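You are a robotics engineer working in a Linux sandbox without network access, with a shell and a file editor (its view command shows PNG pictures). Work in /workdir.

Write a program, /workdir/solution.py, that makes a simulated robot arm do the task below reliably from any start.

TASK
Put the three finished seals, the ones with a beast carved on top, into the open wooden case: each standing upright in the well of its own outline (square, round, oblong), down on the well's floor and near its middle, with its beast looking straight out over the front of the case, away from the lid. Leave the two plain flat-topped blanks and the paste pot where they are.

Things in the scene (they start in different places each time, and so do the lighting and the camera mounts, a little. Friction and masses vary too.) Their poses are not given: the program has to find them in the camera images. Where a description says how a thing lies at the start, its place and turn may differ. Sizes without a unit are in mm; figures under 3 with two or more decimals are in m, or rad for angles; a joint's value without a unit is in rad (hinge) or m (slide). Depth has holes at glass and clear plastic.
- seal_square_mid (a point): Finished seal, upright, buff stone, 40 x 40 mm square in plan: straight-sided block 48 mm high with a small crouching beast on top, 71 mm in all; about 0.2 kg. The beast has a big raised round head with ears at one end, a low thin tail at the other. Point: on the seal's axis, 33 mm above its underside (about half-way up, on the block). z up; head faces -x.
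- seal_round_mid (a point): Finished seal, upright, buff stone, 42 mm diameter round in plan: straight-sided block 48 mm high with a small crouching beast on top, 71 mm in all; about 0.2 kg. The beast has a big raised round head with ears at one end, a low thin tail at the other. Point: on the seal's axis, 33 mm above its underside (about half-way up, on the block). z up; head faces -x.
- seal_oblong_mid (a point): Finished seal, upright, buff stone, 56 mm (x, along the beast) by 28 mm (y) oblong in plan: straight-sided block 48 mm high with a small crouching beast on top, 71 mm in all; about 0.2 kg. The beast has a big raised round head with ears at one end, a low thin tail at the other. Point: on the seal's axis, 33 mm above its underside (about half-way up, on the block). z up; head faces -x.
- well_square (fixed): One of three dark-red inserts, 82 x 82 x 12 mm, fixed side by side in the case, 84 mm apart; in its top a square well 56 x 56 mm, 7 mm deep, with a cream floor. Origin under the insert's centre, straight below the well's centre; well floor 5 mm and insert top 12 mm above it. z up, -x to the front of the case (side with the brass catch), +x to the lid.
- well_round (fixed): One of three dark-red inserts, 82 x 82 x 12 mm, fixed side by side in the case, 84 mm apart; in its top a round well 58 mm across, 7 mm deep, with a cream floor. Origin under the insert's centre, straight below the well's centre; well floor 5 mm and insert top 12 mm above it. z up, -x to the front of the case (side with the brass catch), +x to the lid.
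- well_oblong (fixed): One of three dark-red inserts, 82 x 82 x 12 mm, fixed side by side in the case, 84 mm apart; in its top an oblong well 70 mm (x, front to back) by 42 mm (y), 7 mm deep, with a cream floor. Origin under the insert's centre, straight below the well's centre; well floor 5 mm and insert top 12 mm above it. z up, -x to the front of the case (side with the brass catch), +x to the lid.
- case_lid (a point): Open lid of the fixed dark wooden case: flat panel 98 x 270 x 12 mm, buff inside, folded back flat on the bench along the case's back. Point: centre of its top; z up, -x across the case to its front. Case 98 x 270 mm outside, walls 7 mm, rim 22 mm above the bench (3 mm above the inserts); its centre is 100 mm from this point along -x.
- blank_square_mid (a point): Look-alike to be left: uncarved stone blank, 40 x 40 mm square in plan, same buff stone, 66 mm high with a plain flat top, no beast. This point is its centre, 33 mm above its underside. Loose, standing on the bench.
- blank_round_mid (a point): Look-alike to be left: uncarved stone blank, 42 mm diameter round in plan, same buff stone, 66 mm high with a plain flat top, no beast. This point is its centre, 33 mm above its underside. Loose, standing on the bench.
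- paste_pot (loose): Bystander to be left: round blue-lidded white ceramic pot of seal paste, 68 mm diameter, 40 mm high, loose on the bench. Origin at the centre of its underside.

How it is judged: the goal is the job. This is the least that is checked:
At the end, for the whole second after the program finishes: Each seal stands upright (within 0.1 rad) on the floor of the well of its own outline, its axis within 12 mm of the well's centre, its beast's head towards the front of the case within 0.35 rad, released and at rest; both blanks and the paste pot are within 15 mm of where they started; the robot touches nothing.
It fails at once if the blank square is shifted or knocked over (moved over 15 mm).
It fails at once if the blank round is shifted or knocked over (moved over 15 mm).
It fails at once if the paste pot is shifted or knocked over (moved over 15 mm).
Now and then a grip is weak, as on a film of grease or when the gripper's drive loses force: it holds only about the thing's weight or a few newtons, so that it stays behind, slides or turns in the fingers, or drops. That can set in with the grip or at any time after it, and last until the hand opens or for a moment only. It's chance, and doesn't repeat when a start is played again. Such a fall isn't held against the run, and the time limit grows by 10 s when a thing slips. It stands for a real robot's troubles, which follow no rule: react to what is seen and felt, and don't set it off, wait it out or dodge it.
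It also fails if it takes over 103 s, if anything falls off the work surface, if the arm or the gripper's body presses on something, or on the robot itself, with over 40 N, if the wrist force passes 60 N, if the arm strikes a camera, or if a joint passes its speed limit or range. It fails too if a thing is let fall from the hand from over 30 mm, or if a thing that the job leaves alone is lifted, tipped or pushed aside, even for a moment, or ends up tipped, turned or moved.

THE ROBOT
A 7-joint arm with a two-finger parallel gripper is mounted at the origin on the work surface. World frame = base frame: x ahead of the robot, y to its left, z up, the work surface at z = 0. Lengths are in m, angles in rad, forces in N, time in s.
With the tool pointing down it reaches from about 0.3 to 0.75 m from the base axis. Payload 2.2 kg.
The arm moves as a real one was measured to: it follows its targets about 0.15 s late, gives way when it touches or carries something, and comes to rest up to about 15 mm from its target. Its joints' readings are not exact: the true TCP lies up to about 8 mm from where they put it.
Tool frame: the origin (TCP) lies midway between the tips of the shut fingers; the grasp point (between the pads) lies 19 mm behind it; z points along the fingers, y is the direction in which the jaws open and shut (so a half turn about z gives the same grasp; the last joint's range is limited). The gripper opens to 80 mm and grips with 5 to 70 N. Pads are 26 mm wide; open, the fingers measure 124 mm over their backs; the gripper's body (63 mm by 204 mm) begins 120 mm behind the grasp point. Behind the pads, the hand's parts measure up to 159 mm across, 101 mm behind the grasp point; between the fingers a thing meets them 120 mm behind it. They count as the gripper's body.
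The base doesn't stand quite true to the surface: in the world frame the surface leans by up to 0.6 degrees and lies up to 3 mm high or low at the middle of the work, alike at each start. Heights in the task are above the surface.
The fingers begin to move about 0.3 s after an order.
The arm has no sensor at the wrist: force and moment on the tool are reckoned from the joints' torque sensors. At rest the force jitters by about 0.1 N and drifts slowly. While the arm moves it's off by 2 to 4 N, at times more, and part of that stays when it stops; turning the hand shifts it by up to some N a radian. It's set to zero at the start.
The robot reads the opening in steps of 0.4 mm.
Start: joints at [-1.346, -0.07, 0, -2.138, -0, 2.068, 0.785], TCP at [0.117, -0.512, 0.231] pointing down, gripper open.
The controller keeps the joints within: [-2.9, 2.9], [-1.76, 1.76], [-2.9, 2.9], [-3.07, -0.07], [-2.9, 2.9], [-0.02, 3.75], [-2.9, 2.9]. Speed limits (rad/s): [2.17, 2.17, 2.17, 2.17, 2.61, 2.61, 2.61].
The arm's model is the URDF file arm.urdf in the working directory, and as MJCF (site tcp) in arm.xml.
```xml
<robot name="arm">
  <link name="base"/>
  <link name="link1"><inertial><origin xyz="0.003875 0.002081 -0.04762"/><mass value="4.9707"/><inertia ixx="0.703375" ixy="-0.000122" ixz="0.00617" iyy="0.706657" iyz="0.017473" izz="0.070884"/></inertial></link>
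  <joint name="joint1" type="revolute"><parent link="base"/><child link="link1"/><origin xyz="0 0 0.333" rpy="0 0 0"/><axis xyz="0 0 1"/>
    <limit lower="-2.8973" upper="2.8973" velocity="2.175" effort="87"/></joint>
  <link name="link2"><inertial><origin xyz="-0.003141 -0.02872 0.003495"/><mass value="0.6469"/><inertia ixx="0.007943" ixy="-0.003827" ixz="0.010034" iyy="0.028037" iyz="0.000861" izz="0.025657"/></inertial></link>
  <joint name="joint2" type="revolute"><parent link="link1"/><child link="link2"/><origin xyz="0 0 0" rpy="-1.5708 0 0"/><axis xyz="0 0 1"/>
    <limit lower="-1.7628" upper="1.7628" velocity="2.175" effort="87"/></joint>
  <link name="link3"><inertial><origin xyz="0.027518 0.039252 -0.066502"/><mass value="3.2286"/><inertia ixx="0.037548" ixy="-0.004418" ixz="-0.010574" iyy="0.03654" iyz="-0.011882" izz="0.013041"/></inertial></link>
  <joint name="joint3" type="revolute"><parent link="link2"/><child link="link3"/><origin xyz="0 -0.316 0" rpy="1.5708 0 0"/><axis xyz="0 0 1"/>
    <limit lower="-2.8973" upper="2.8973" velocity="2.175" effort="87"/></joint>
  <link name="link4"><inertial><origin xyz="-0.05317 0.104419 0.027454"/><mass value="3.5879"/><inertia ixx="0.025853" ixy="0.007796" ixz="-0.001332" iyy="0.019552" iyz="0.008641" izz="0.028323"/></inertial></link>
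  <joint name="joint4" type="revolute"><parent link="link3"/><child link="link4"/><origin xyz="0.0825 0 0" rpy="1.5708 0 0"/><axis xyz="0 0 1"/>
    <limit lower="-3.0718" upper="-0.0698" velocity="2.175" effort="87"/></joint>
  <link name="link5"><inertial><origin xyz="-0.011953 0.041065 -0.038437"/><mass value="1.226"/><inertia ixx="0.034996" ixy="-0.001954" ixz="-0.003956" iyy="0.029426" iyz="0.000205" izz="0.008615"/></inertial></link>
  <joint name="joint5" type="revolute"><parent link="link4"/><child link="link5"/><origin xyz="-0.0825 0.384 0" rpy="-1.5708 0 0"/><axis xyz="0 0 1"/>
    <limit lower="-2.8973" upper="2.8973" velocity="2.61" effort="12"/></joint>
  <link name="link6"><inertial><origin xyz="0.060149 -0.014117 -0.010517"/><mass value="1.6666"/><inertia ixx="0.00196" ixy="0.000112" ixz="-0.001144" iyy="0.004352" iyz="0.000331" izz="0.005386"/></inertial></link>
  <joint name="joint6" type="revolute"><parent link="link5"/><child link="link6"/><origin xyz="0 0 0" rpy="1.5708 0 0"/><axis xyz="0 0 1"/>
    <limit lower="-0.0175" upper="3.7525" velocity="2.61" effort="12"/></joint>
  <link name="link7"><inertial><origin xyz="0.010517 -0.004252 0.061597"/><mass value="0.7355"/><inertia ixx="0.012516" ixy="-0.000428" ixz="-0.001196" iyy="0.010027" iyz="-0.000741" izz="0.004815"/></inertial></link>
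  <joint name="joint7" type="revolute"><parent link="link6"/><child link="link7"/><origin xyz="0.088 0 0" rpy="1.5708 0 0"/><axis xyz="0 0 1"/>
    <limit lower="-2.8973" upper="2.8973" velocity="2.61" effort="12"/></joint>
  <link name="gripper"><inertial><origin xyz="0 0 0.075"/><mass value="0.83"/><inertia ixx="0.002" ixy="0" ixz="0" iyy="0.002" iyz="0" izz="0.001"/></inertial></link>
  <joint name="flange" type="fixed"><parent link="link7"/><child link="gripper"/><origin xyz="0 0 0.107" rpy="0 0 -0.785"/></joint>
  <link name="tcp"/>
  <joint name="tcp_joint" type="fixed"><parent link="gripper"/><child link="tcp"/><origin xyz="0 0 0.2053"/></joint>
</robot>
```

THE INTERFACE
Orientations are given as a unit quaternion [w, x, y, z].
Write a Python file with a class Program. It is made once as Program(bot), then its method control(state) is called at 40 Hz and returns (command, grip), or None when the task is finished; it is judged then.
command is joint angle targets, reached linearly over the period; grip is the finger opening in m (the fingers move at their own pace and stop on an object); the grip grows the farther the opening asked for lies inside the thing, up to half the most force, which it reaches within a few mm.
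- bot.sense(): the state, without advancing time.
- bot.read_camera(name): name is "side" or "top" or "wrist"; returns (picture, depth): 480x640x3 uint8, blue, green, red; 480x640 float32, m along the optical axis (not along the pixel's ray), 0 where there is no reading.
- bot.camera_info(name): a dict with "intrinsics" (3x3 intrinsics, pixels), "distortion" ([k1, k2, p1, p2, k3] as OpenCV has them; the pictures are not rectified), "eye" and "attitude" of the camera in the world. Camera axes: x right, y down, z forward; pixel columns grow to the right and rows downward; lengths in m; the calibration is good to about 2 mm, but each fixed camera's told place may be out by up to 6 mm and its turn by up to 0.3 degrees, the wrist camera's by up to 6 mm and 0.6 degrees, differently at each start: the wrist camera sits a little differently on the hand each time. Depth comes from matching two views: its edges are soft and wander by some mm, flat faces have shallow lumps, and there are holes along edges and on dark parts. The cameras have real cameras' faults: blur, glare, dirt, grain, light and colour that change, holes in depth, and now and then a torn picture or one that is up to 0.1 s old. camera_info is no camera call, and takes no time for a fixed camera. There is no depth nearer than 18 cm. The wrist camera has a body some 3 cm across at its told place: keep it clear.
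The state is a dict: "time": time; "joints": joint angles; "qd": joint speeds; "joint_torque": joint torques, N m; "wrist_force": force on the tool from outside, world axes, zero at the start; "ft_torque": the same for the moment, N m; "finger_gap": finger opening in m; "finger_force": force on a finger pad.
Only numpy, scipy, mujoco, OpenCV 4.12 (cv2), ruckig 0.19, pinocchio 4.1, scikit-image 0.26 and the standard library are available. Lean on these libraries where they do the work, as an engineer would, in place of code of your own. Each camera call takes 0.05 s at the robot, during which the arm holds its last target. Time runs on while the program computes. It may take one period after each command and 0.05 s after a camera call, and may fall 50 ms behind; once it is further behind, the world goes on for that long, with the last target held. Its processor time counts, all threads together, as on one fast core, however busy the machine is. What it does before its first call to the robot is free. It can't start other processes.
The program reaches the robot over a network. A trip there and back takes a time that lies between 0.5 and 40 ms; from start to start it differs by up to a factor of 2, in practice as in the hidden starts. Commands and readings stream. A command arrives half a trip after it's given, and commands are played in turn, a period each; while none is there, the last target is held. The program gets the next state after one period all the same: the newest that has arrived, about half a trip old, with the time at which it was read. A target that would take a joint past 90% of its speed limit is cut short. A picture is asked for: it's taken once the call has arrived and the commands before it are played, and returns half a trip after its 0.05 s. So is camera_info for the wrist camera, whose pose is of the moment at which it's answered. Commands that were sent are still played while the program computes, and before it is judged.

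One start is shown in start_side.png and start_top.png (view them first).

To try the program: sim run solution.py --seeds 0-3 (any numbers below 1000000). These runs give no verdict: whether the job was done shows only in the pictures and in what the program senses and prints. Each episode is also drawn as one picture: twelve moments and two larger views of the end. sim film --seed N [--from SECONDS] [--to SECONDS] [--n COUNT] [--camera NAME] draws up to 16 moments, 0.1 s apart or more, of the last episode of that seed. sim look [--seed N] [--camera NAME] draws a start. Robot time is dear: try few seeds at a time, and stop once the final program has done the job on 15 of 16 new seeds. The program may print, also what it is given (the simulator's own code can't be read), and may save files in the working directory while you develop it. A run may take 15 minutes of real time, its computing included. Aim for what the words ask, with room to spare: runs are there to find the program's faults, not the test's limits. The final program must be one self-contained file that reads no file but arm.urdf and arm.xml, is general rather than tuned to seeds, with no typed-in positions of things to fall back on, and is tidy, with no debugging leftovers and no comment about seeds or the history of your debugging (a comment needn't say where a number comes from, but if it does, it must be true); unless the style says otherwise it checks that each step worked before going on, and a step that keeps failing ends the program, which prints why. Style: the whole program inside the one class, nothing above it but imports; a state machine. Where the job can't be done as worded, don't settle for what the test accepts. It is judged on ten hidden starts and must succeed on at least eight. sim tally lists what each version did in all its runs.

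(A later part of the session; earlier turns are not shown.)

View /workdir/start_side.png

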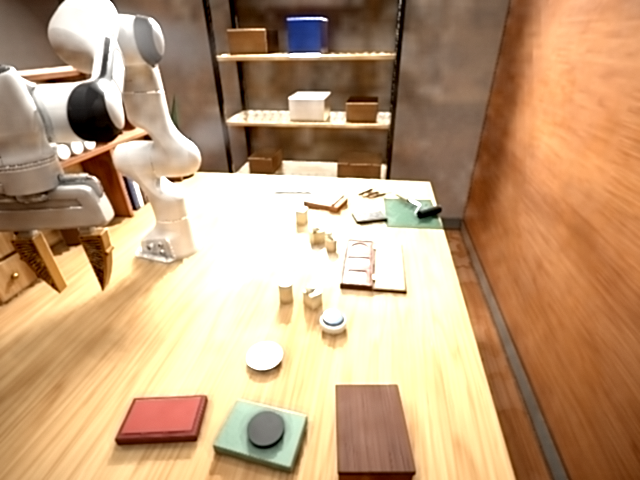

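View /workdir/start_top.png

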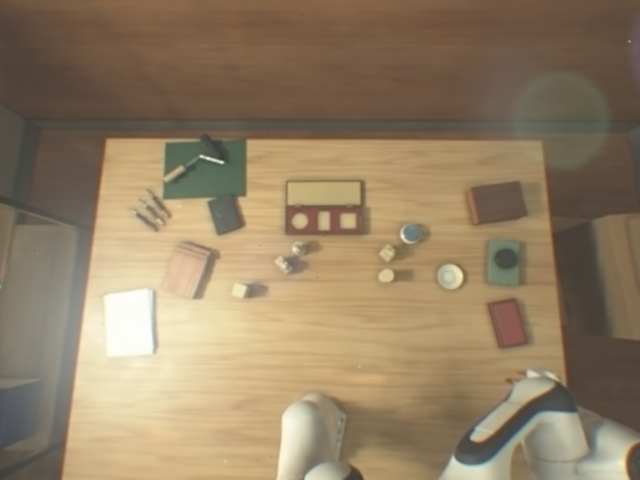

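```bash
cd /workdir; python tr.py 1799223772_13164 33 46; cp m.png m2.png; python tr.py 1799223772_13162 8 22
```

View /workdir/m2.png

View /workdir/m.png

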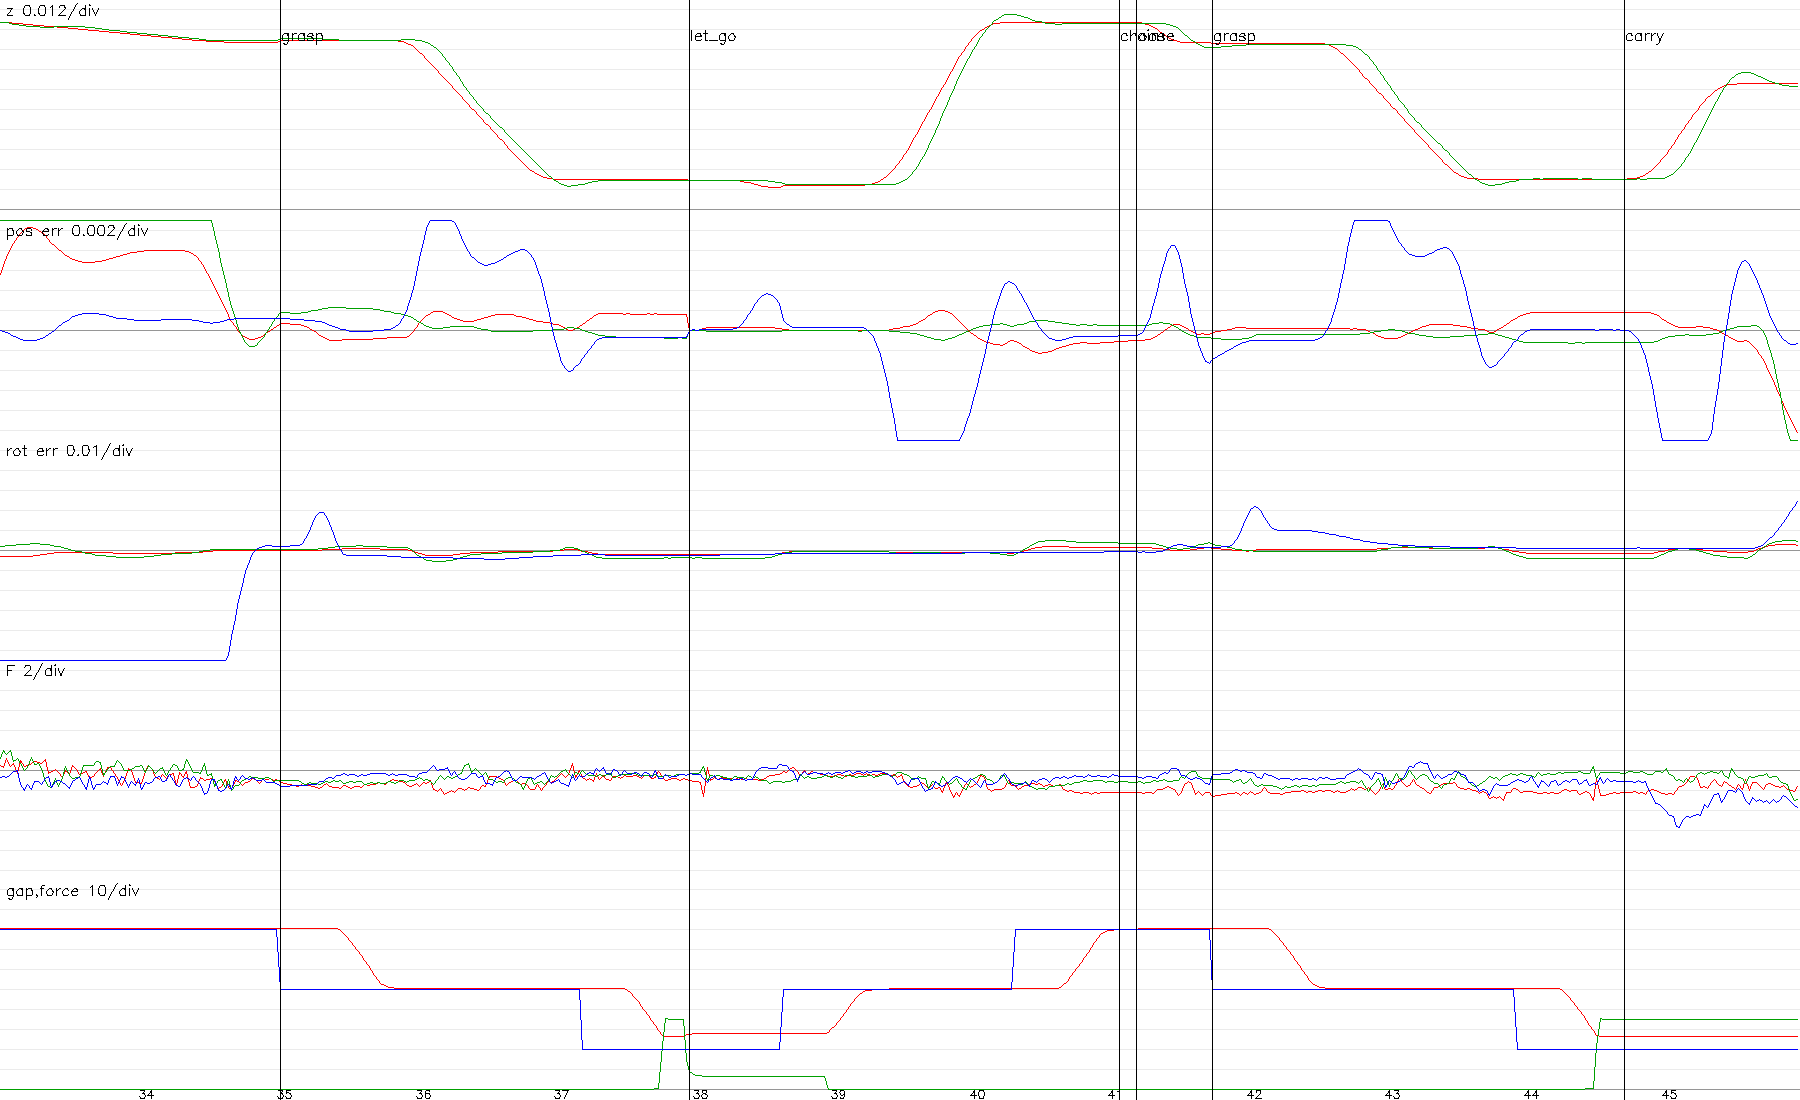

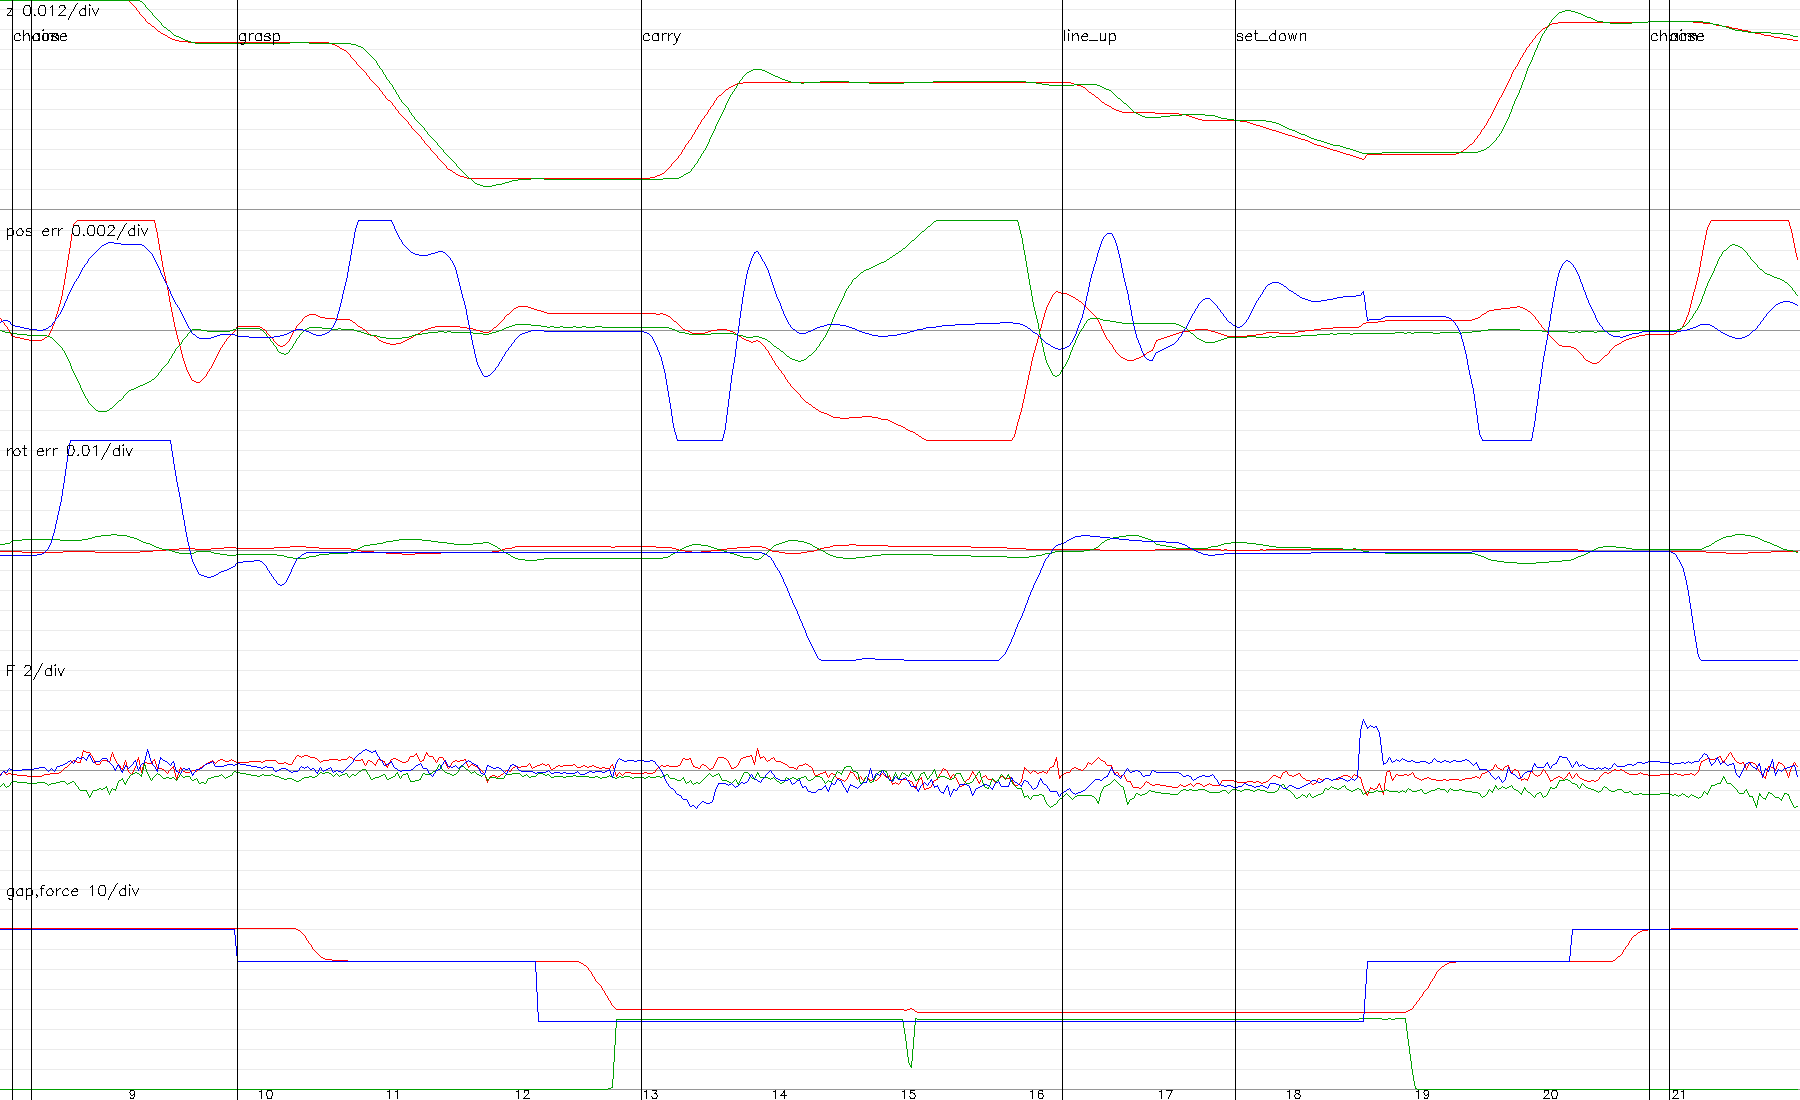

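```bash
cd /workdir; python - <<'E'
s=open('solution.py').read()
def between(a,b,new):
    global s
    i=s.index(a); j=s.index(b,i); s=s[:i]+new+s[j:]
def rep(a,b):
    global s
    assert s.count(a)==1,(a,s.count(a)); s=s.replace(a,b)
between("    def _grasp(self)","    def _check(self)",'''    def _grasp(self):
        """Go down along the fingers, close them, and see that they hold the block firmly."""
        above = self._drawn_back(self.plan.pose, self.pose[2])
        self.grip = self.plan.opening
        yield from self._move(above)
        yield from self._settle()
        yield from self._until(lambda: abs(self.sensed["finger_gap"] - self.grip) < 0.003, 1.0)
        if (yield from self._move(self.plan.pose, 0.08, self._touch_guard(8.0))):
            self._stop_pressing()
            yield from self._move(above, 0.1)
            return "choose"
        yield from self._settle()
        self.in_hand = self._held_pose(self.stones[self.seal], *self._actual_frame())
        self.trim_axes[:] = 0
        self.grip = self.plan.width - self.SQUEEZE
        yield from self._until(lambda: not self._weak(), 1.2)
        yield from self._wait(0.15)
        self.trim_axes[:] = 1
        return "let_go" if self._weak() else "lift"

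    def _lift(self):
        """Choose where the seal goes and by what way, and raise it."""
        self.target = self._destination()
        if self.target is None:
            return "let_go"
        self.route = self._plan_route()
        lifted = np.r_[self.pose[:2], self.route[1][2] + 0.02 * (self.plan.lean != 0), self.pose[3:]]
        return "let_go" if (yield from self._move(lifted, 0.12, self._weak)) else "carry"

    def _carry(self):
        """Bring the seal over its place; if the grip weakens, over the nearest safe place."""
        via, goal = self.route
        if (yield from self._move(goal, 0.25, self._weak, via)):
            self.target = None if self._lost() else self._destination(urgent=True)
            if self.target is None:
                return "let_go"
            via, goal = self._plan_route()
            goal[2] = self.pose[2]
            if (yield from self._move(goal, 0.15, self._lost, via)):
                return "let_go"
        return "line_up" if self._on_case(self.target.pos) else "set_down"

    def _line_up(self):
        """Come down to just above the well, and measure the case once more from there."""
        stop = self._either(self._touch_guard(self.TOUCH_FORCE), self._lost)
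        over = self._hand_pose_for(self.target) + [0, 0, self.LINE_UP_HEIGHT, 0, 0]
        if (yield from self._move(over, 0.07, stop)) or (yield from self._settle(0.004, stop)):
            return "let_go"
        if not self._fit_case(self._wrist_view()):
            print("The case is unclear from here; going by its last measure.")
        self.target = self._well(self.seal)
        over = self._hand_pose_for(self.target) + [0, 0, self.LINE_UP_HEIGHT - 0.005, 0, 0]
        if (yield from self._move(over, 0.05, stop)) or (yield from self._settle(0.0015, stop)):
            return "let_go"
        return "set_down"

    def _set_down(self):
        """Lower the seal until it bears on something, and release it."""
        stop = self._either(self._touch_guard(self.TOUCH_FORCE), self._lost)
        goal = self._hand_pose_for(self.target)
        if self.pose[2] < goal[2] + 0.03 or not (
                yield from self._move(goal + [0, 0, 0.02, 0, 0], 0.07, stop)):
            self.trim_axes[2] = 0
            goal[2] = max(goal[2] - 0.010, self._lowest_tips(goal, self.plan.opening) - 0.003)
            yield from self._move(goal, 0.025, stop)
        if self._lost():
            return "let_go"
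        self.stones[self.seal] = self.target
        yield from self._release()
        return "check"

    def _let_go(self):
        """The grip is in doubt: put down gently whatever is still in the hand, and open it."""
        pressing = self._actual_pose()[2] > self.pose[2] + 0.002
        if not pressing:
            stop = self._either(self._touch_guard(self.TOUCH_FORCE), self._empty)
            low = self.pose.copy()
            low[2] = self.GRIP_HEIGHT - self.PAD_OFFSET - 0.002
            self.trim_axes[2] = 0
            yield from self._move(low, 0.04, stop)
        yield from self._release()
        return "search"

''')
rep('''        pressing = self._actual_pose()[2] > self.pose[2] + 0.002
        if not pressing:
            stop = self._either(self._touch_guard(self.TOUCH_FORCE), self._empty)
            low = self.pose.copy()
            low[2] = self.GRIP_HEIGHT - self.PAD_OFFSET - 0.002
''','''        self._stop_pressing()
        yield from self._wait(0.2)
        if not self._empty():
            stop = self._either(self._touch_guard(self.TOUCH_FORCE), self._empty)
            low = self.pose.copy()
            low[2] = self.GRIP_HEIGHT - self.PAD_OFFSET - 0.002
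''')
between("    def _release(self)","    def _touch_guard",'''    def _release(self):
        """Open the fingers and draw them back clear of the stones."""
        self._stop_pressing()
        self.trim_axes[:] = 0
        self.grip = self.plan.opening
        yield from self._until(lambda: self.sensed["finger_gap"] > self.grip - 0.003, 1.5)
        self.trim_axes[:] = 1
        height = max(self.HOVER_HEIGHT + self.FLOOR, self.pose[2])
        clear = np.r_[self.pose[:2], height, self.pose[3], 0]
        yield from self._move(self._drawn_back(self.pose, height), 0.15)
        self.grip = self.FULL_OPENING
        yield from self._move(clear)
        yield from self._until(lambda: self.sensed["finger_gap"] > self.grip - 0.004, 1.0)
        yield from self._settle(0.006)

    def _stop_pressing(self):
        """Raise the goal to where the hand has been held up."""
        self.pose[2] = max(self.pose[2], self._actual_pose()[2] - 0.001)
        self.joint_goal, _ = self._inverse(self.pose, self.joint_goal, 3)
        self.past_goals.extend([self.joint_goal] * self.LAG_PERIODS)

    def _weak(self):
        """The fingers are not pressing firmly on the block."""
        return (abs(self.sensed["finger_gap"] - self.plan.width) > 0.0045
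                or self.sensed["finger_force"] < 25.0)

    def _lost(self):
        """The fingers have closed past the block."""
        return self.sensed["finger_gap"] < self.plan.width - 0.005

    def _empty(self):
        return self._lost() and self.sensed["finger_force"] < 0.3

''')
between("    def _destination","    # ------------------------------------------------------------------ motion",'''    def _destination(self, urgent=False):
        """Where to stand the held seal: in its well if this grip can serve it, or else on the
        nearest free spot of the bench. When urgent, whichever of the two is nearer."""
        obstacles = self._obstacles(self.seal)
        here = self.pose[:2]

        def open_to(target, room):
            pose = self._hand_pose_for(target)
            return (pose is not None and abs(pose[3] - self.pose[3]) < (1.0 if urgent else 7.0)
                    and self._hand_clearance(pose, self.plan.opening, obstacles) > room
                    and self._reachable(self._drawn_back(pose, 0.13), 0.0) is not None)

        well = self._well(self.seal)
        if self.plan.lean or not open_to(well, 0.0):
            well = None
        if well and not urgent:
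            return well
        steps = np.linspace(-0.2, 0.2, 27)
        spots = np.array(list(itertools.product(steps, steps))) + here
        free = ((cKDTree(obstacles[:, :2]).query(spots)[0] > 0.055) & (self._case_distance(spots) > 0.04)
                & (abs(np.linalg.norm(spots, axis=1) - 0.5) < 0.17))
        spots = sorted(spots[free], key=lambda spot: np.linalg.norm(spot - here))
        for spot in spots[:4] + spots[4:80:8]:
            if well and np.linalg.norm(well.pos[:2] - here) < np.linalg.norm(spot - here) + 0.04:
                break
            for swing in (0, 0.8, -0.8, 1.6, -1.6, 2.4, -2.4):
                yaw = self.pose[3] - self.plan.turn + swing
                target = self.Stone(np.r_[spot, 0], self._about_z(yaw))
                if open_to(target, 0.01):
                    return target
        return well

    def _plan_route(self):
        """A curve past the other things: its bend, and the hand's pose at its end."""
        goal = self._hand_pose_for(self.target)
        start, end = self.pose[:2], goal[:2]
        obstacles = self._obstacles(self.seal)
        tall = cKDTree(obstacles[obstacles[:, 2] > 0.033, :2])
        steps = np.linspace(-0.2, 0.2, 17)
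        vias = np.array(list(itertools.product(steps, steps))) + (start + end) / 2
        paths = self._curve(start, vias[:, None], end, np.linspace(0, 1, 25)[:, None])
        room = tall.query(paths, distance_upper_bound=0.08)[0].clip(max=0.08)
        lengths = np.linalg.norm(np.diff(paths, axis=1), axis=2)
        cost = (lengths * (1 + 5 * (1 - room[:, 1:] / 0.08))).sum(1) - 5 * room.min(1)
        cost[np.any(abs(np.linalg.norm(paths, axis=2) - 0.53) > 0.21, axis=1)] += 10
        best = np.argmin(cost)
        low = room[best].min() > 0.04
        goal[2] += (self.CARRY_LOW if low else self.CARRY_HIGH) - self.target.pos[2]
        return vias[best], goal

''')
between("        limits, profile = ruckig","    def _settle",'''        ramp = max(2.5, 0.5 / speed)
        timer, wish, now = ruckig.Ruckig(1, self.PERIOD), ruckig.InputParameter(1), ruckig.OutputParameter(1)
        wish.current_position, wish.target_position = [0.0], [extent]
        wish.max_velocity, wish.max_acceleration, wish.max_jerk = [1.0], [ramp], [6 * ramp]
        stopped, moving = False, True
        while moving:
            moving = timer.update(wish, now) == ruckig.Result.Working
            now.pass_to_input(wish)
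            self.pose = self._curve(start, bend, goal, min(now.new_position[0] / extent, 1))
            yield
            if guard and not stopped and guard():
                stopped = True
                moving &= speed > 0.1      # a slow move stops dead, a fast one brakes
                wish.control_interface = ruckig.ControlInterface.Velocity
        return stopped

''')
rep('''        self.target = None

''','''        self.target = None         # where it is to stand
        self.route = None

''')
rep('''"carry": self._carry, "line_up"''','''"lift": self._lift, "carry": self._carry, "line_up"''')
rep('''            if self._case_distance(np.array([near]))[0] < 0:''','''            if self._on_case(near):''')
rep('''            if self._case_distance(stone.pos[None])[0] < 0:''','''            if self._on_case(stone.pos):''')
rep('''    def _case_height(self''','''    def _on_case(self, point):
        return self._case_distance(np.array([point]))[0] < 0

    def _case_height(self''')
rep('''    def _reachable(self''','''    def _drawn_back(self, pose, height):
        """The pose drawn back along the fingers to a height."""
        along = self._tool_rotation(pose)[:, 2]
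        return pose + np.r_[along * (height - pose[2]) / along[2], 0, 0]

    def _reachable(self''')
# pictures: median of three
rep('''        depths = np.array([self.bot.read_camera("top")[1] for _ in range(3)])
        depth = np.ma.median(np.ma.masked_equal(depths, 0), axis=0).filled(0).astype(np.float32)
''','''        depth = self._depth("top")
''')
rep('''self.bot.read_camera("wrist")[1]''','''self._depth("wrist")''')
rep('''    def _top_view(self''','''    def _depth(self, camera):
        """The median of three depth pictures, which is rid of grain and of a torn one."""
        a, b, c = (self.bot.read_camera(camera)[1] for _ in range(3))
        return np.clip(c, np.minimum(a, b), np.maximum(a, b))

    def _top_view(self''')
# clutter
between("        points = view.points[view.smooth & (view.points[..., 2] > 0.012)]","        return \"identify\"",'''        self.top_view = view
        self.clutter = self._clutter(self.spots)
''')
rep('''        found, shifts = [], []
''','''        self.stones, found = {}, []
''')
between("        for row, column in zip(rows, columns):","        return \"choose\"",'''        self.stones = {names[column]: found[row][1][names[column]][1] for row, column in zip(rows, columns)}
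        spots = [found[row][0] for row in rows]
        self.top_shift = np.median([stone.pos[:2] - spot
                                    for stone, spot in zip(self.stones.values(), spots)], axis=0)
        self.clutter = self._clutter(spots) + np.r_[self.top_shift, 0]

        yield from self._look_at(self.case[:2], self.case[2])
        if not self._fit_case(self._wrist_view(calibrate=True)):
            return self._retry("identify", "the wells could not be told apart", "identify")
''')
rep('''        self.spots = []  ''','''        self.top_view = None
        self.spots = []  ''')
rep('''    def _obstacles(self''','''    def _clutter(self, spots):
        """Points of the top view on whatever is neither the case nor a stone at one of the spots."""
        mask = self.top_view.smooth & (self.top_view.points[..., 2] > 0.009)
        points = self.top_view.points[mask]
        mask[mask] = ((cKDTree(spots).query(points[:, :2])[0] > 0.042)
                      & (self._case_distance(points) > 0.015))
        return np.vstack([np.zeros((1, 3))] + [blob for _, blob in self._blobs(self.top_view, mask, 0.006)])

    def _obstacles(self''')
# grasp options
between("            # A fallen seal is gripped aslant","        def merit",'''            width = 2 * (shape.half_y if abs(np.cos(turn)) > 0.5 else shape.half_x)
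            final = np.r_[well.pos[:2], self.FLOOR + self.GRIP_HEIGHT - self.PAD_OFFSET,
                          self.case[2] + turn, 0]
            # A fallen seal is gripped aslant, so that the hand can stand it up.
            leans = [0.0] if abs(tilt) < 0.6 else np.sign(tilt) * np.radians([45, 60, 30])
            for lean, play in itertools.product(leans, (0.022, 0.014)):
                pose = np.r_[0, 0, 0, yaw, tilt - lean if abs(tilt) > 0.07 else 0.0]
                pose[:3] = (stone.pos + axis * self.GRIP_HEIGHT
                            + self._tool_rotation(pose)[:, 2] * self.PAD_OFFSET)
                opening = min(width + play, self.FULL_OPENING)
                lift = max(self._lowest_tips(pose, opening) - pose[2], 0)
                pose[2] += lift
                room = min(self._hand_clearance(pose, opening, obstacles), play / 2)
                if room > 0.001 and lift < 0.02:
                    options.append((self.Grasp(pose, width, opening, room, lean, turn), final))

''')
rep('''        options = sorted((option for option in options if option[0].clearance > 0.001),
                         key=merit, reverse=True)
''','''        options.sort(key=merit, reverse=True)
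''')
rep('''                if pose is not None:
                    return grasp._replace''','''                if pose is not None and self._reachable(self._drawn_back(pose, 0.13), 0.0) is not None:
                    return grasp._replace''')
rep('''                results.append((rms, self.Stone(*pose(fit.x))))
''','''                stone = self.Stone(*pose(fit.x))
                skin = self.skins[name] @ stone.rot.T + stone.pos
                unsupported = abs(np.min(skin[:, 2] - self._ground(skin)))
                results.append((rms + 0.1 * max(unsupported - 0.005, 0), stone))
''')
rep("np.arange(0.002, 0.074, 0.004)","np.arange(0, 0.074, 0.004)")
open('solution.py','w').write(s)
w=open('wrap.txt').read()
w=w.replace("def _plan_route(s,g):","def _plan_route(s):").replace("_plan_route(g); print('      route',s.pose[:2],r,g)","_plan_route(); print('      route',s.pose,r)").replace("s.state=='carry'","s.state=='lift'")
w=w.replace("    def _plan_route","    def _destination(s,urgent=False):\n        r=super()._destination(urgent)\n        if urgent or r is None or not s._on_case(r.pos): print('      DEST !!!',urgent,s.pose,r and r.pos,s.sensed['finger_force'],s.sensed['finger_gap'])\n        return r\n    def _plan_route")
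open('wrap.txt','w').write(w)
E
cat > topple.txt <<'E'

Logged=Program
class Program(Logged):
    """Test only: lays the first two seals over, on the bench and at the case."""
    done=0
    def _carry(s):
        if s.plan.lean or s.tries[s.seal]>1 or s.done>=1: return (yield from super()._carry())
        s.done+=1
        rng=np.random.default_rng(int(abs(s.case[1])*1e3))
        mode=MODE
        if mode=='bench':
            t=s._destination(urgent=True); xy=t.pos[:2]
            ob=cKDTree(s._obstacles(s.seal)[:,:2])
            for k in range(500):
                xy=rng.uniform([.38,-.3],[.58,.3])
                if ob.query(xy)[0]>.1 and s._case_distance(xy[None])[0]>.08: break
            yaw=rng.uniform(-1.5,1.5); pitch=rng.choice([-.9,.9])
        else:
            w=s._well(s.seal); xy=(w.pos+w.rot@[rng.uniform(-.055,-.045) if mode=='rim' else rng.uniform(-.02,.02),rng.uniform(-.02,.02),0])[:2]; yaw=s.case[2]+rng.uniform(-1,1); pitch=0
        g=s._reachable([*xy,.13,yaw,pitch],0)
        if g is None: g=s._reachable([*xy,.13,yaw,-pitch],0)
        yield from s._move(np.r_[s.pose[:2],.13,s.pose[3:]]); yield from s._move(g); yield from s._settle()
        g=g.copy(); g[2]=.02
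        yield from s._move(g,.05,s._touch_guard(5)); s._stop_pressing()
        g=s.pose.copy(); g[2]+=.012; yield from s._move(g,.05)
        s.grip=.08; yield from s._wait(1.2); print('TOPPLED',s.seal,g)
        yield from s._release()
        return 'search'
E
(cat topple.txt; echo "MODE='bench'")>t.txt; bash go.sh 6-9 t.txt
```

```text
seed 6: stopped at 93.51 s: the program stopped with an error, or used up its computing time (93.51 s, 3.49 s of it while the program computed)
  peaks (forces smoothed over 0.04 s; joint_speed as a share of its limit): {'wrist_N': 9.26, 'joint_speed': 0.91}
    Traceback (most recent call last):
      File "/workdir/dbg.py", line 1067, in control
        pickle.dump((s.pics,s.trace),open(f'data/r{s.tag}.pk','wb'))
        ~~~~~~~~~~~^^^^^^^^^^^^^^^^^^^^^^^^^^^^^^^^^^^^^^^^^^^^^^^^^
    OSError: [Errno 27] File too large
    tag 1799224035_20237
          case True [0.61   0.0939 0.3086] [ 0.002  -0.0101 -0.0056] ('round', 'oblong', 'square')
      8.97 aim oblong 
          fit[17] aim oblong [0.71] [0.475  0.0928 0.    ] [-0.01  0.01 -0.25] 
     10.26 grasp oblong [ 0.4754  0.093   0.018  -0.2509  0.    ] w 0.028 open 0.050 clear 0.0110 turn 0.00 lean 0.00
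     13.45 lift oblong in hand [-0.0018  0.      0.0172] gap 0.0262 f 35.0
          DEST !!! True [ 0.4754  0.093   0.0752 -0.2509  0.    ] [0.4754 0.093  0.    ] 34.99229290522635 0.02622
     14.35 carry oblong 
    TOPPLED oblong [ 0.5385 -0.1284  0.0475  0.7591  0.9   ]
          release: z 0.048 vs goal [-0.0726 -0.2232  0.0188] F [-4.1 -3.   2.3] gap 0.0802 0.0
          fit[20] search oblong [2.93] [ 0.5673 -0.0998  0.0057] [ 0.05 -0.16 -2.3 ] 
          fit[20] search oblong [0.88] [ 0.5424 -0.1157  0.0271] [-0.15  1.53  0.58] 
     24.88 aim oblong 
          fit[23] aim oblong [3.] [ 0.5672 -0.0984  0.0055] [ 0.02 -0.15 -2.33] 
          fit[23] aim oblong [0.78] [ 0.5465 -0.118   0.0271] [0.17 1.53 0.97] 
     25.88 grasp oblong [ 0.5662 -0.0979  0.0117  0.7974  0.4871] w 0.028 open 0.050 clear 0.0110 turn 0.00 lean 1.05
          DEST !!! False [ 0.5662 -0.0979  0.0117  0.7974  0.4871] [ 0.5508 -0.0979  0.    ] 34.99027285815998 0.02622
     30.77 lift oblong in hand [-0.0324  0.     -0.0024] gap 0.0262 f 35.0
     31.97 carry oblong 
          release: z 0.0277 vs goal [0.0007 0.0001 0.0008] F [-4.  -3.8  3.3] gap 0.0262 35.0
          fit[26] check oblong [0.8] [ 0.5559 -0.1055 -0.0001] [-0.   -0.    1.56] 
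     41.11 aim oblong 
          fit[29] aim oblong [0.71] [ 0.5552 -0.1067 -0.    ] [-0.    0.01  1.61] 
     42.41 grasp oblong [ 0.5552 -0.1063  0.018   1.6141  0.    ] w 0.028 open 0.050 clear 0.0110 turn 0.00 lean 0.00
     45.54 let_go oblong !!!!!! gap 0.0274 f 11.3 [ 0.5552 -0.1063  0.018   1.6141  0.    ]
          release: z 0.0175 vs goal [ 0.0055 -0.0087  0.0013] F [-2.2 -4.4  1.1] gap 0.0277 6.3
          fit[32] search oblong [0.65] [ 0.555  -0.107  -0.0001] [0.01 0.01 1.63] 
     48.65 aim oblong 
          fit[35] aim oblong [0.75] [ 0.5558 -0.1071  0.0001] [0.01 0.01 1.6 ] 
     49.33 grasp oblong [ 0.5562 -0.1065  0.0181  1.6006  0.    ] w 0.028 open 0.050 clear 0.0110 turn 0.00 lean 0.00
     52.39 lift oblong in hand [ 0.0001 -0.      0.0157] gap 0.0258 f 35.0
     53.27 carry oblong 
          release: z 0.029 vs goal [0.0008 0.0008 0.0013] F [-5.6 -0.8  5. ] gap 0.0258 35.0
          fit[41] check oblong [0.69] [0.6152 0.0959 0.0117] [-0.01  0.01  0.29] WELL off [ 3.9  0.4 -0.3] yaw [-0.007  0.013 -0.024]
     60.23 aim round 
          fit[44] aim round [0.74] [0.3945 0.254  0.0001] [-0.01  0.01  0.15] 
     62.19 grasp round [0.3947 0.2542 0.018  0.1453 0.    ] w 0.042 open 0.064 clear 0.0110 turn 0.00 lean 0.00
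     65.33 lift round in hand [-0.0021  0.      0.0174] gap 0.0384 f 35.0
     66.22 carry round 
          release: z 0.0287 vs goal [ 0.0009 -0.0001 -0.0007] F [-4.2 -1.8  4.3] gap 0.0384 35.0
          fit[50] check round [0.72] [0.6351 0.0129 0.0118] [0.01 0.01 0.33] WELL off [ 0.3 -0.6 -0.2] yaw [0.008 0.013 0.02 ]
     74.78 aim square 
          fit[53] aim square [0.72] [ 0.4118 -0.1937 -0.0001] [ 0.   -0.   -1.57] 
     77.28 grasp square [ 0.4117 -0.1936  0.0179 -1.568   0.    ] w 0.04 open 0.062 clear 0.0110 turn 0.00 lean 0.00
     80.65 lift square in hand [-0.0005  0.      0.0181] gap 0.0380 f 35.0
     81.90 carry square 
          release: z 0.0288 vs goal [ 0.0003  0.0004 -0.0013] F [-5.3 -1.3  3.6] gap 0.038 35.0
          fit[59] check square [0.72] [0.5872 0.1756 0.0115] [-0.   -0.01  0.31] WELL off [-1.   1.1 -0.5] yaw [-0.001 -0.005  0.002]
     91.60 review square 
          fit[62] review square [0.7] [0.5827 0.1742 0.0118] [0.   0.01 0.33] WELL off [-2.   1.7 -0.2] yaw [0.005 0.009 0.02 ]
          fit[65] review round [0.77] [0.6351 0.0113 0.012 ] [-0.02  0.02  0.29] WELL off [-1.  -2.9 -0. ] yaw [-0.022  0.02  -0.018]
          fit[68] review oblong [0.72] [0.6133 0.0963 0.012 ] [-0.    0.01  0.33] WELL off [ 4.2  1.  -0. ] yaw [-0.004  0.006  0.019]
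    All three seals stand in their wells.
     92.90 done oblong 
    mount [-0.0002 -0.0025  0.005 ] {'oblong': 4, 'round': 1, 'square': 1}
seed 7: stopped at 100.12 s: the program stopped with an error, or used up its computing time (100.12 s, 2.69 s of it while the program computed)
  peaks (forces smoothed over 0.04 s; joint_speed as a share of its limit): {'wrist_N': 8.31, 'joint_speed': 0.9}
    Traceback (most recent call last):
      File "/workdir/dbg.py", line 1067, in control
        pickle.dump((s.pics,s.trace),open(f'data/r{s.tag}.pk','wb'))
        ~~~~~~~~~~~^^^^^^^^^^^^^^^^^^^^^^^^^^^^^^^^^^^^^^^^^^^^^^^^^
    OSError: [Errno 27] File too large
    tag 1799224035_20242
          case True [ 0.631   0.0523 -0.1038] [-0.001  -0.0117  0.0009] ('round', 'square', 'oblong')
      9.15 aim round 
          fit[17] aim round [0.65] [ 0.5039 -0.1222  0.0006] [0.   0.04 1.34] 
     10.70 grasp round [ 0.5042 -0.1209  0.0186  0.0337  0.    ] w 0.042 open 0.064 clear 0.0110 turn 4.97 lean 0.00
     13.77 lift round in hand [-0.0015  0.      0.0166] gap 0.0399 f 35.0
     13.99 let_go round !!!!!! gap 0.0407 f 7.6 [ 0.5042 -0.1209  0.0193  0.0337  0.    ]
          release: z 0.0181 vs goal [-0.1169 -0.0884 -0.0105] F [-1.3  0.6  1.3] gap 0.0407 7.6
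          fit[20] search round [0.64] [ 0.5033 -0.1259  0.0006] [0.01 0.03 1.33] 
     17.03 aim round 
          fit[23] aim round [0.68] [ 0.5031 -0.1256  0.0007] [0.02 0.03 1.31] 
     17.68 grasp round [ 0.504  -0.1247  0.0187 -0.0023  0.    ] w 0.042 open 0.064 clear 0.0110 turn 4.97 lean 0.00
     20.73 lift round in hand [-0.0021 -0.      0.0169] gap 0.0388 f 34.8
     21.62 carry round 
          release: z 0.0299 vs goal [0.0001 0.0004 0.0009] F [-3.8 -0.5 12.1] gap 0.0388 34.8
          fit[29] check round [0.65] [ 0.6205 -0.0291  0.0126] [ 0.01  0.02 -0.09] WELL off [-0.1 -0.8  0.6] yaw [0.005 0.018 0.003]
     28.07 aim square 
          fit[32] aim square [0.72] [ 0.4211 -0.2751  0.0003] [-0.01 -0.02 -1.8 ] 
     29.97 grasp square [ 0.4216 -0.2745  0.0183 -1.8021  0.    ] w 0.04 open 0.062 clear 0.0110 turn 0.00 lean 0.00
     33.07 lift square in hand [0.0003 0.     0.0171] gap 0.0380 f 35.0
          DEST !!! True [ 0.4216 -0.2745  0.0751 -1.8021  0.    ] [ 0.4216 -0.2745  0.    ] 34.97733305208385 0.038
     33.97 carry square 
    TOPPLED square [ 0.3936 -0.0053  0.0397 -0.4848  0.9   ]
          release: z 0.0401 vs goal [-0.2345 -0.0606  0.0109] F [-0.1 -0.3 -0.3] gap 0.0802 0.0
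          fit[35] search square [5.7] [ 0.4471 -0.0305 -0.0068] [-0.58 -0.35  0.34] 
          fit[35] search square [0.72] [ 0.3976 -0.0005  0.0195] [-0.06  1.53 -0.51] 
     45.14 aim square 
          fit[38] aim square [3.95] [0.3973 0.0008 0.0084] [ 0.22 -1.04  2.4 ] 
          fit[38] aim square [0.83] [ 0.3961 -0.0025  0.0194] [ 0.06  1.53 -0.37] 
     46.19 grasp square [ 0.418  -0.0125  0.0149 -0.4275  0.7479] w 0.04 open 0.062 clear 0.0110 turn 0.00 lean 0.79
          DEST !!! False [ 0.418  -0.0125  0.0149 -0.4275  0.7479] [ 0.418  -0.0125  0.    ] 34.96315763884466 0.038
     51.49 lift square in hand [-0.0213 -0.      0.0118] gap 0.0380 f 35.0
     52.64 carry square 
          release: z 0.0275 vs goal [ 0.0009 -0.0003  0.0041] F [-4.4 -0.1  4.5] gap 0.038 35.0
          fit[41] check square [0.72] [ 0.4193 -0.0243  0.0004] [-0.    0.    1.16] 
     61.17 aim square 
          fit[44] aim square [0.61] [ 0.4191 -0.0235  0.0003] [ 0.01 -0.    1.17] 
     61.95 grasp square [ 0.4193 -0.0236  0.0183  1.1724  0.    ] w 0.04 open 0.062 clear 0.0110 turn 0.00 lean 0.00
     65.30 lift square in hand [-0.0004 -0.      0.0182] gap 0.0380 f 35.0
     66.20 let_go square !!!!!! gap 0.0380 f 35.0 [ 0.4193 -0.0236  0.0824  1.1724  0.    ]
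          release: z 0.0218 vs goal [-0.2088 -0.079  -0.0084] F [-5.5 -2.9  9.8] gap 0.038 35.0
          fit[47] search square [0.72] [ 0.4225 -0.0251  0.0004] [-0.01  0.    1.18] 
     70.66 aim square 
          fit[50] aim square [0.74] [ 0.4232 -0.0244  0.0003] [ 0.   -0.    1.17] 
     71.26 grasp square [ 0.4232 -0.0245  0.0183  1.1736  0.    ] w 0.04 open 0.062 clear 0.0110 turn 0.00 lean 0.00
     74.53 lift square in hand [-0.0007 -0.      0.0182] gap 0.0380 f 35.0
     75.42 carry square 
          release: z 0.0298 vs goal [ 0.0006  0.0005 -0.0003] F [-1.6 -0.6  2.6] gap 0.038 35.0
          fit[56] check square [0.71] [0.6358 0.0528 0.0121] [-0.    0.   -0.07] WELL off [4.  0.3 0.1] yaw [-0.004  0.001  0.026]
     83.08 aim oblong 
          fit[59] aim oblong [0.7] [0.3518 0.3443 0.0004] [-0.01 -0.01 -0.49] 
     85.40 grasp oblong [ 0.3517  0.3447  0.0184 -0.4918  0.    ] w 0.028 open 0.050 clear 0.0110 turn 0.00 lean 0.00
     88.67 lift oblong in hand [-0.0005  0.      0.0171] gap 0.0262 f 35.0
     89.58 carry oblong 
          release: z 0.0281 vs goal [ 0.0008 -0.0005 -0.0009] F [-1.8  0.5  3.3] gap 0.0262 35.0
          fit[65] check oblong [0.75] [0.6427 0.1346 0.0121] [-0.02  0.01 -0.08] WELL off [-0.4 -1.9  0.1] yaw [-0.021  0.006  0.019]
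     98.22 review oblong 
          fit[68] review square [0.78] [0.6343 0.0532 0.0123] [ 0.    0.01 -0.1 ] WELL off [3.8 1.4 0.3] yaw [ 0.003  0.013 -0.001]
          fit[71] review round [0.73] [ 0.6206 -0.0335  0.0127] [-0.02  0.03 -0.15] WELL off [-1.1 -2.3  0.7] yaw [-0.02   0.026 -0.048]
          fit[74] review oblong [0.73] [0.6383 0.1372 0.0124] [-0.    0.01 -0.12] WELL off [-0.4  1.4  0.4] yaw [-0.     0.014 -0.017]
    All three seals stand in their wells.
     99.58 done oblong 
    mount [0.0001 0.0009 0.0024] {'round': 2, 'square': 4, 'oblong': 1}
seed 8: stopped at 82.32 s: the program stopped with an error, or used up its computing time (82.32 s, 2.98 s of it while the program computed)
  peaks (forces smoothed over 0.04 s; joint_speed as a share of its limit): {'wrist_N': 6.14, 'joint_speed': 0.99}
    Traceback (most recent call last):
      File "/workdir/dbg.py", line 1067, in control
        pickle.dump((s.pics,s.trace),open(f'data/r{s.tag}.pk','wb'))
        ~~~~~~~~~~~^^^^^^^^^^^^^^^^^^^^^^^^^^^^^^^^^^^^^^^^^^^^^^^^^
    OSError: [Errno 27] File too large
    tag 1799224035_20241
          case True [ 0.631  -0.0364  0.2279] [-0.009  -0.0044  0.0185] ('oblong', 'round', 'square')
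      8.97 aim square 
          fit[17] aim square [0.66] [ 0.4979 -0.0279 -0.0003] [-0.01  0.01 -0.56] 
     10.35 grasp square [ 0.4983 -0.0278  0.0177 -0.56    0.    ] w 0.04 open 0.062 clear 0.0110 turn 0.00 lean 0.00
     13.46 lift square in hand [-0.0019  0.      0.0171] gap 0.0380 f 35.0
          DEST !!! True [ 0.4983 -0.0278  0.0751 -0.56    0.    ] [ 0.4983 -0.0278  0.    ] 34.99042839277536 0.038
     14.36 carry square 
    TOPPLED square [ 0.4052  0.0047  0.0373 -0.1158  0.9   ]
          release: z 0.0384 vs goal [-0.2088 -0.041   0.0093] F [ 3.5  0.3 -2.7] gap 0.0802 0.0
          fit[20] search square [3.49] [ 0.4296  0.0011 -0.0078] [ 0.03 -0.   -2.67] 
          fit[20] search square [0.77] [0.3991 0.0138 0.0189] [-0.1   1.53 -0.42] 
     24.96 aim square 
          fit[23] aim square [5.67] [ 0.4508 -0.0115 -0.0077] [-0.58 -0.35  0.49] 
          fit[23] aim square [0.79] [0.3988 0.0141 0.0191] [-0.32  1.54 -0.67] 
     25.84 grasp square [ 0.4213  0.0059  0.0149 -0.3509  0.7516] w 0.04 open 0.062 clear 0.0110 turn 0.00 lean 0.79
          DEST !!! False [ 0.4213  0.0059  0.0149 -0.3509  0.7516] [0.4213 0.0059 0.    ] 34.95044169947505 0.038
     31.13 lift square in hand [-0.0212 -0.      0.0122] gap 0.0380 f 35.0
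     32.28 carry square 
          release: z 0.0253 vs goal [ 0.0011 -0.0002  0.0017] F [3.2 3.  6.4] gap 0.038 35.0
          fit[26] check square [0.64] [ 0.4253 -0.0028 -0.0003] [-0.01 -0.01  1.18] 
     41.03 aim square 
          fit[29] aim square [0.68] [ 0.4258 -0.0033 -0.0003] [-0.01  0.    1.2 ] 
     41.88 grasp square [ 0.4256 -0.0031  0.0177  1.2044  0.    ] w 0.04 open 0.062 clear 0.0110 turn 0.00 lean 0.00
     45.23 lift square in hand [-0.0008 -0.      0.0182] gap 0.0380 f 35.0
     46.12 carry square 
          release: z 0.0296 vs goal [ 0.0004  0.0001 -0.0005] F [3.4 2.1 4. ] gap 0.038 35.0
          fit[35] check square [0.67] [0.6184 0.0474 0.0116] [-0.01  0.01  0.21] WELL off [ 3.1 -0.8 -0.4] yaw [-0.006  0.007 -0.022]
     52.86 aim round 
          fit[38] aim round [0.66] [ 0.4441  0.1283 -0.0002] [-0.01  0.   -0.33] 
     54.31 grasp round [0.4443 0.1284 0.0178 0.1892 0.    ] w 0.042 open 0.064 clear 0.0110 turn 0.52 lean 0.00
     57.48 lift round in hand [-0.002   0.      0.0172] gap 0.0384 f 35.0
     58.38 carry round 
          release: z 0.0283 vs goal [ 0.0008 -0.0004 -0.001 ] F [5.1 2.6 3.1] gap 0.0384 35.0
          fit[44] check round [0.57] [ 0.6346 -0.0366  0.0117] [-0.02  0.01  0.22] WELL off [ 1.  -1.7 -0.3] yaw [-0.016  0.01  -0.008]
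     66.35 aim oblong 
          fit[47] aim oblong [0.65] [ 0.4511 -0.1183 -0.    ] [-0.01  0.01  0.33] 
     68.62 grasp oblong [ 0.4512 -0.1179  0.018   0.3316  0.    ] w 0.028 open 0.050 clear 0.0110 turn 0.00 lean 0.00
     71.82 lift oblong in hand [-0.0016 -0.      0.0172] gap 0.0262 f 35.0
     72.72 carry oblong 
          release: z 0.0284 vs goal [ 0.0006 -0.0008 -0.0008] F [2.9 2.  5.2] gap 0.0262 35.0
          fit[53] check oblong [0.65] [ 0.6526 -0.122   0.0118] [-0.05  0.01  0.23] WELL off [ 1.5 -4.4 -0.2] yaw [-0.047  0.007 -0.001]
     80.35 review oblong 
          fit[56] review square [0.76] [0.6144 0.0459 0.0116] [-0.    0.01  0.23] WELL off [ 2.3 -0.3 -0.4] yaw [-0.001  0.01   0.003]
          fit[59] review round [0.59] [ 0.6304 -0.0369  0.0118] [-0.    0.03  0.27] WELL off [-0.6 -0.8 -0.2] yaw [-0.003  0.033  0.044]
          fit[62] review oblong [0.73] [ 0.6509 -0.1212  0.0119] [-0.02  0.01  0.21] WELL off [ 0.4 -3.3 -0.1] yaw [-0.02   0.012 -0.018]
    All three seals stand in their wells.
     81.62 done oblong 
    mount [0.0009 0.0017 0.0036] {'square': 3, 'round': 1, 'oblong': 1}
seed 9: stopped at 89.35 s: the program stopped with an error, or used up its computing time (89.35 s, 2.89 s of it while the program computed)
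  peaks (forces smoothed over 0.04 s; joint_speed as a share of its limit): {'wrist_N': 7.71, 'joint_speed': 0.9}
    Traceback (most recent call last):
      File "/workdir/dbg.py", line 1067, in control
        pickle.dump((s.pics,s.trace),open(f'data/r{s.tag}.pk','wb'))
        ~~~~~~~~~~~^^^^^^^^^^^^^^^^^^^^^^^^^^^^^^^^^^^^^^^^^^^^^^^^^
    OSError: [Errno 27] File too large
    tag 1799224035_20243
          case True [0.5749 0.062  0.1404] [-0.0091 -0.01    0.0357] ('square', 'round', 'oblong')
      8.90 aim square 
          fit[17] aim square [0.72] [ 0.4444  0.0332 -0.0001] [-0.   -0.    0.75] 
     10.23 grasp square [0.4442 0.0332 0.0179 0.7523 0.    ] w 0.04 open 0.062 clear 0.0110 turn 0.00 lean 0.00
     13.58 lift square in hand [-0.0012 -0.      0.0178] gap 0.0384 f 35.0
          DEST !!! True [0.4442 0.0332 0.0758 0.7523 0.    ] [0.4442 0.0332 0.    ] 34.99911904335022 0.038380000000000004
     14.48 carry square 
    TOPPLED square [0.4181 0.1255 0.0442 0.9499 0.9   ]
          release: z 0.0443 vs goal [-0.1688  0.1462  0.0145] F [-3.   1.6 -2.3] gap 0.0802 0.0
          fit[20] search square [5.83] [ 0.4497  0.1825 -0.0081] [ 0.53 -0.41  0.19] 
          fit[20] search square [0.78] [0.4208 0.1319 0.0192] [0.19 1.53 1.2 ] 
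     24.74 aim square 
          fit[23] aim square [5.68] [ 0.458   0.1773 -0.0078] [-0.58 -0.33  1.78] 
          fit[23] aim square [0.85] [0.4214 0.1312 0.0189] [0.05 1.53 1.06] 
     25.77 grasp square [0.4364 0.1551 0.0114 1.009  0.4785] w 0.04 open 0.062 clear 0.0110 turn 0.00 lean 1.05
          DEST !!! False [0.4364 0.1551 0.0114 1.009  0.4785] [0.4364 0.1551 0.    ] 35.17598769370194 0.038380000000000004
     30.54 lift square in hand [-0.0291 -0.      0.006 ] gap 0.0384 f 35.2
     31.74 carry square 
          release: z 0.0328 vs goal [0.0023 0.0009 0.0046] F [-5.5 -0.1  6.3] gap 0.0384 34.9
          fit[26] check square [0.68] [ 0.4385  0.1426 -0.0002] [ 0.01 -0.01  0.99] 
     40.29 aim square 
          fit[29] aim square [0.72] [ 0.4376  0.1423 -0.0002] [-0.   -0.    1.01] 
     41.15 grasp square [0.4375 0.1422 0.0178 1.0067 0.    ] w 0.04 open 0.062 clear 0.0110 turn 0.00 lean 0.00
     44.33 lift square in hand [-0.0013 -0.      0.0173] gap 0.0384 f 35.0
     44.46 let_go square !!!!!! gap 0.0395 f 6.9 [0.4375 0.1422 0.0179 1.0067 0.    ]
          release: z 0.0176 vs goal [-0.1484  0.1637 -0.0117] F [-1.6  1.3 -1.9] gap 0.0395 6.8
          fit[32] search square [0.67] [ 0.4401  0.1404 -0.0002] [ 0.   -0.01  1.  ] 
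     47.46 aim square 
          fit[35] aim square [0.7] [ 0.4412  0.1406 -0.0002] [-0.01 -0.01  1.  ] 
     48.09 grasp square [0.4408 0.1405 0.0178 1.0014 0.    ] w 0.04 open 0.062 clear 0.0110 turn 0.00 lean 0.00
     51.49 lift square in hand [-0.0015 -0.      0.0178] gap 0.0380 f 35.0
     52.39 carry square 
          release: z 0.0297 vs goal [ 0.0007 -0.0002 -0.    ] F [-2.9  1.3  3.6] gap 0.038 35.0
          fit[41] check square [0.63] [ 0.5882 -0.0218  0.0117] [-0.01 -0.01  0.14] WELL off [ 2.5 -1.6 -0.3] yaw [-0.006 -0.009 -0.002]
     59.23 aim oblong 
          fit[44] aim oblong [0.71] [ 0.4404 -0.0677  0.0002] [-0.    0.01 -1.89] 
     60.66 grasp oblong [ 0.4404 -0.0681  0.0182 -0.3204  0.    ] w 0.056 open 0.078 clear 0.0110 turn 1.57 lean 0.00
     63.85 lift oblong in hand [-0.0021 -0.      0.0179] gap 0.0543 f 35.0
     64.75 carry oblong 
          release: z 0.0289 vs goal [-0.0001  0.0003 -0.001 ] F [-6.   0.9  2.4] gap 0.054 35.0
          fit[50] check oblong [0.72] [0.5656 0.1462 0.012 ] [-0.01  0.01  0.14] WELL off [-0.2  0.1 -0. ] yaw [-0.006  0.006 -0.004]
     72.24 aim round 
          fit[53] aim round [0.64] [ 0.3814 -0.3038  0.0001] [0.   0.   1.25] 
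     74.52 grasp round [ 0.3815 -0.3037  0.0181  1.5153  0.    ] w 0.042 open 0.064 clear 0.0110 turn 0.26 lean 0.00
     77.75 lift round in hand [ 0.0009 -0.      0.0171] gap 0.0388 f 35.0
     78.65 carry round 
          release: z 0.0286 vs goal [ 0.0008 -0.0003 -0.0005] F [-2.7  1.1  2.4] gap 0.0388 35.0
          fit[59] check round [0.6] [0.5781 0.0642 0.0118] [-0.    0.01  0.12] WELL off [ 2.7  0.6 -0.2] yaw [-0.     0.007 -0.022]
     87.36 review round 
          fit[62] review square [0.69] [ 0.5886 -0.0222  0.0119] [-0.02  0.    0.13] WELL off [ 1.2 -2.  -0.1] yaw [-0.016  0.004 -0.014]
          fit[65] review round [0.64] [0.5762 0.0638 0.012 ] [-0.01  0.03  0.15] WELL off [2.1 0.9 0. ] yaw [-0.007  0.028  0.008]
          fit[68] review oblong [0.83] [0.5626 0.1461 0.0119] [0.   0.01 0.17] WELL off [ 0.3  0.2 -0.1] yaw [0.004 0.006 0.033]
    All three seals stand in their wells.
     88.63 done oblong 
    mount [-0.0005 -0.003   0.0051] {'square': 4, 'oblong': 1, 'round': 1}
4 run
```

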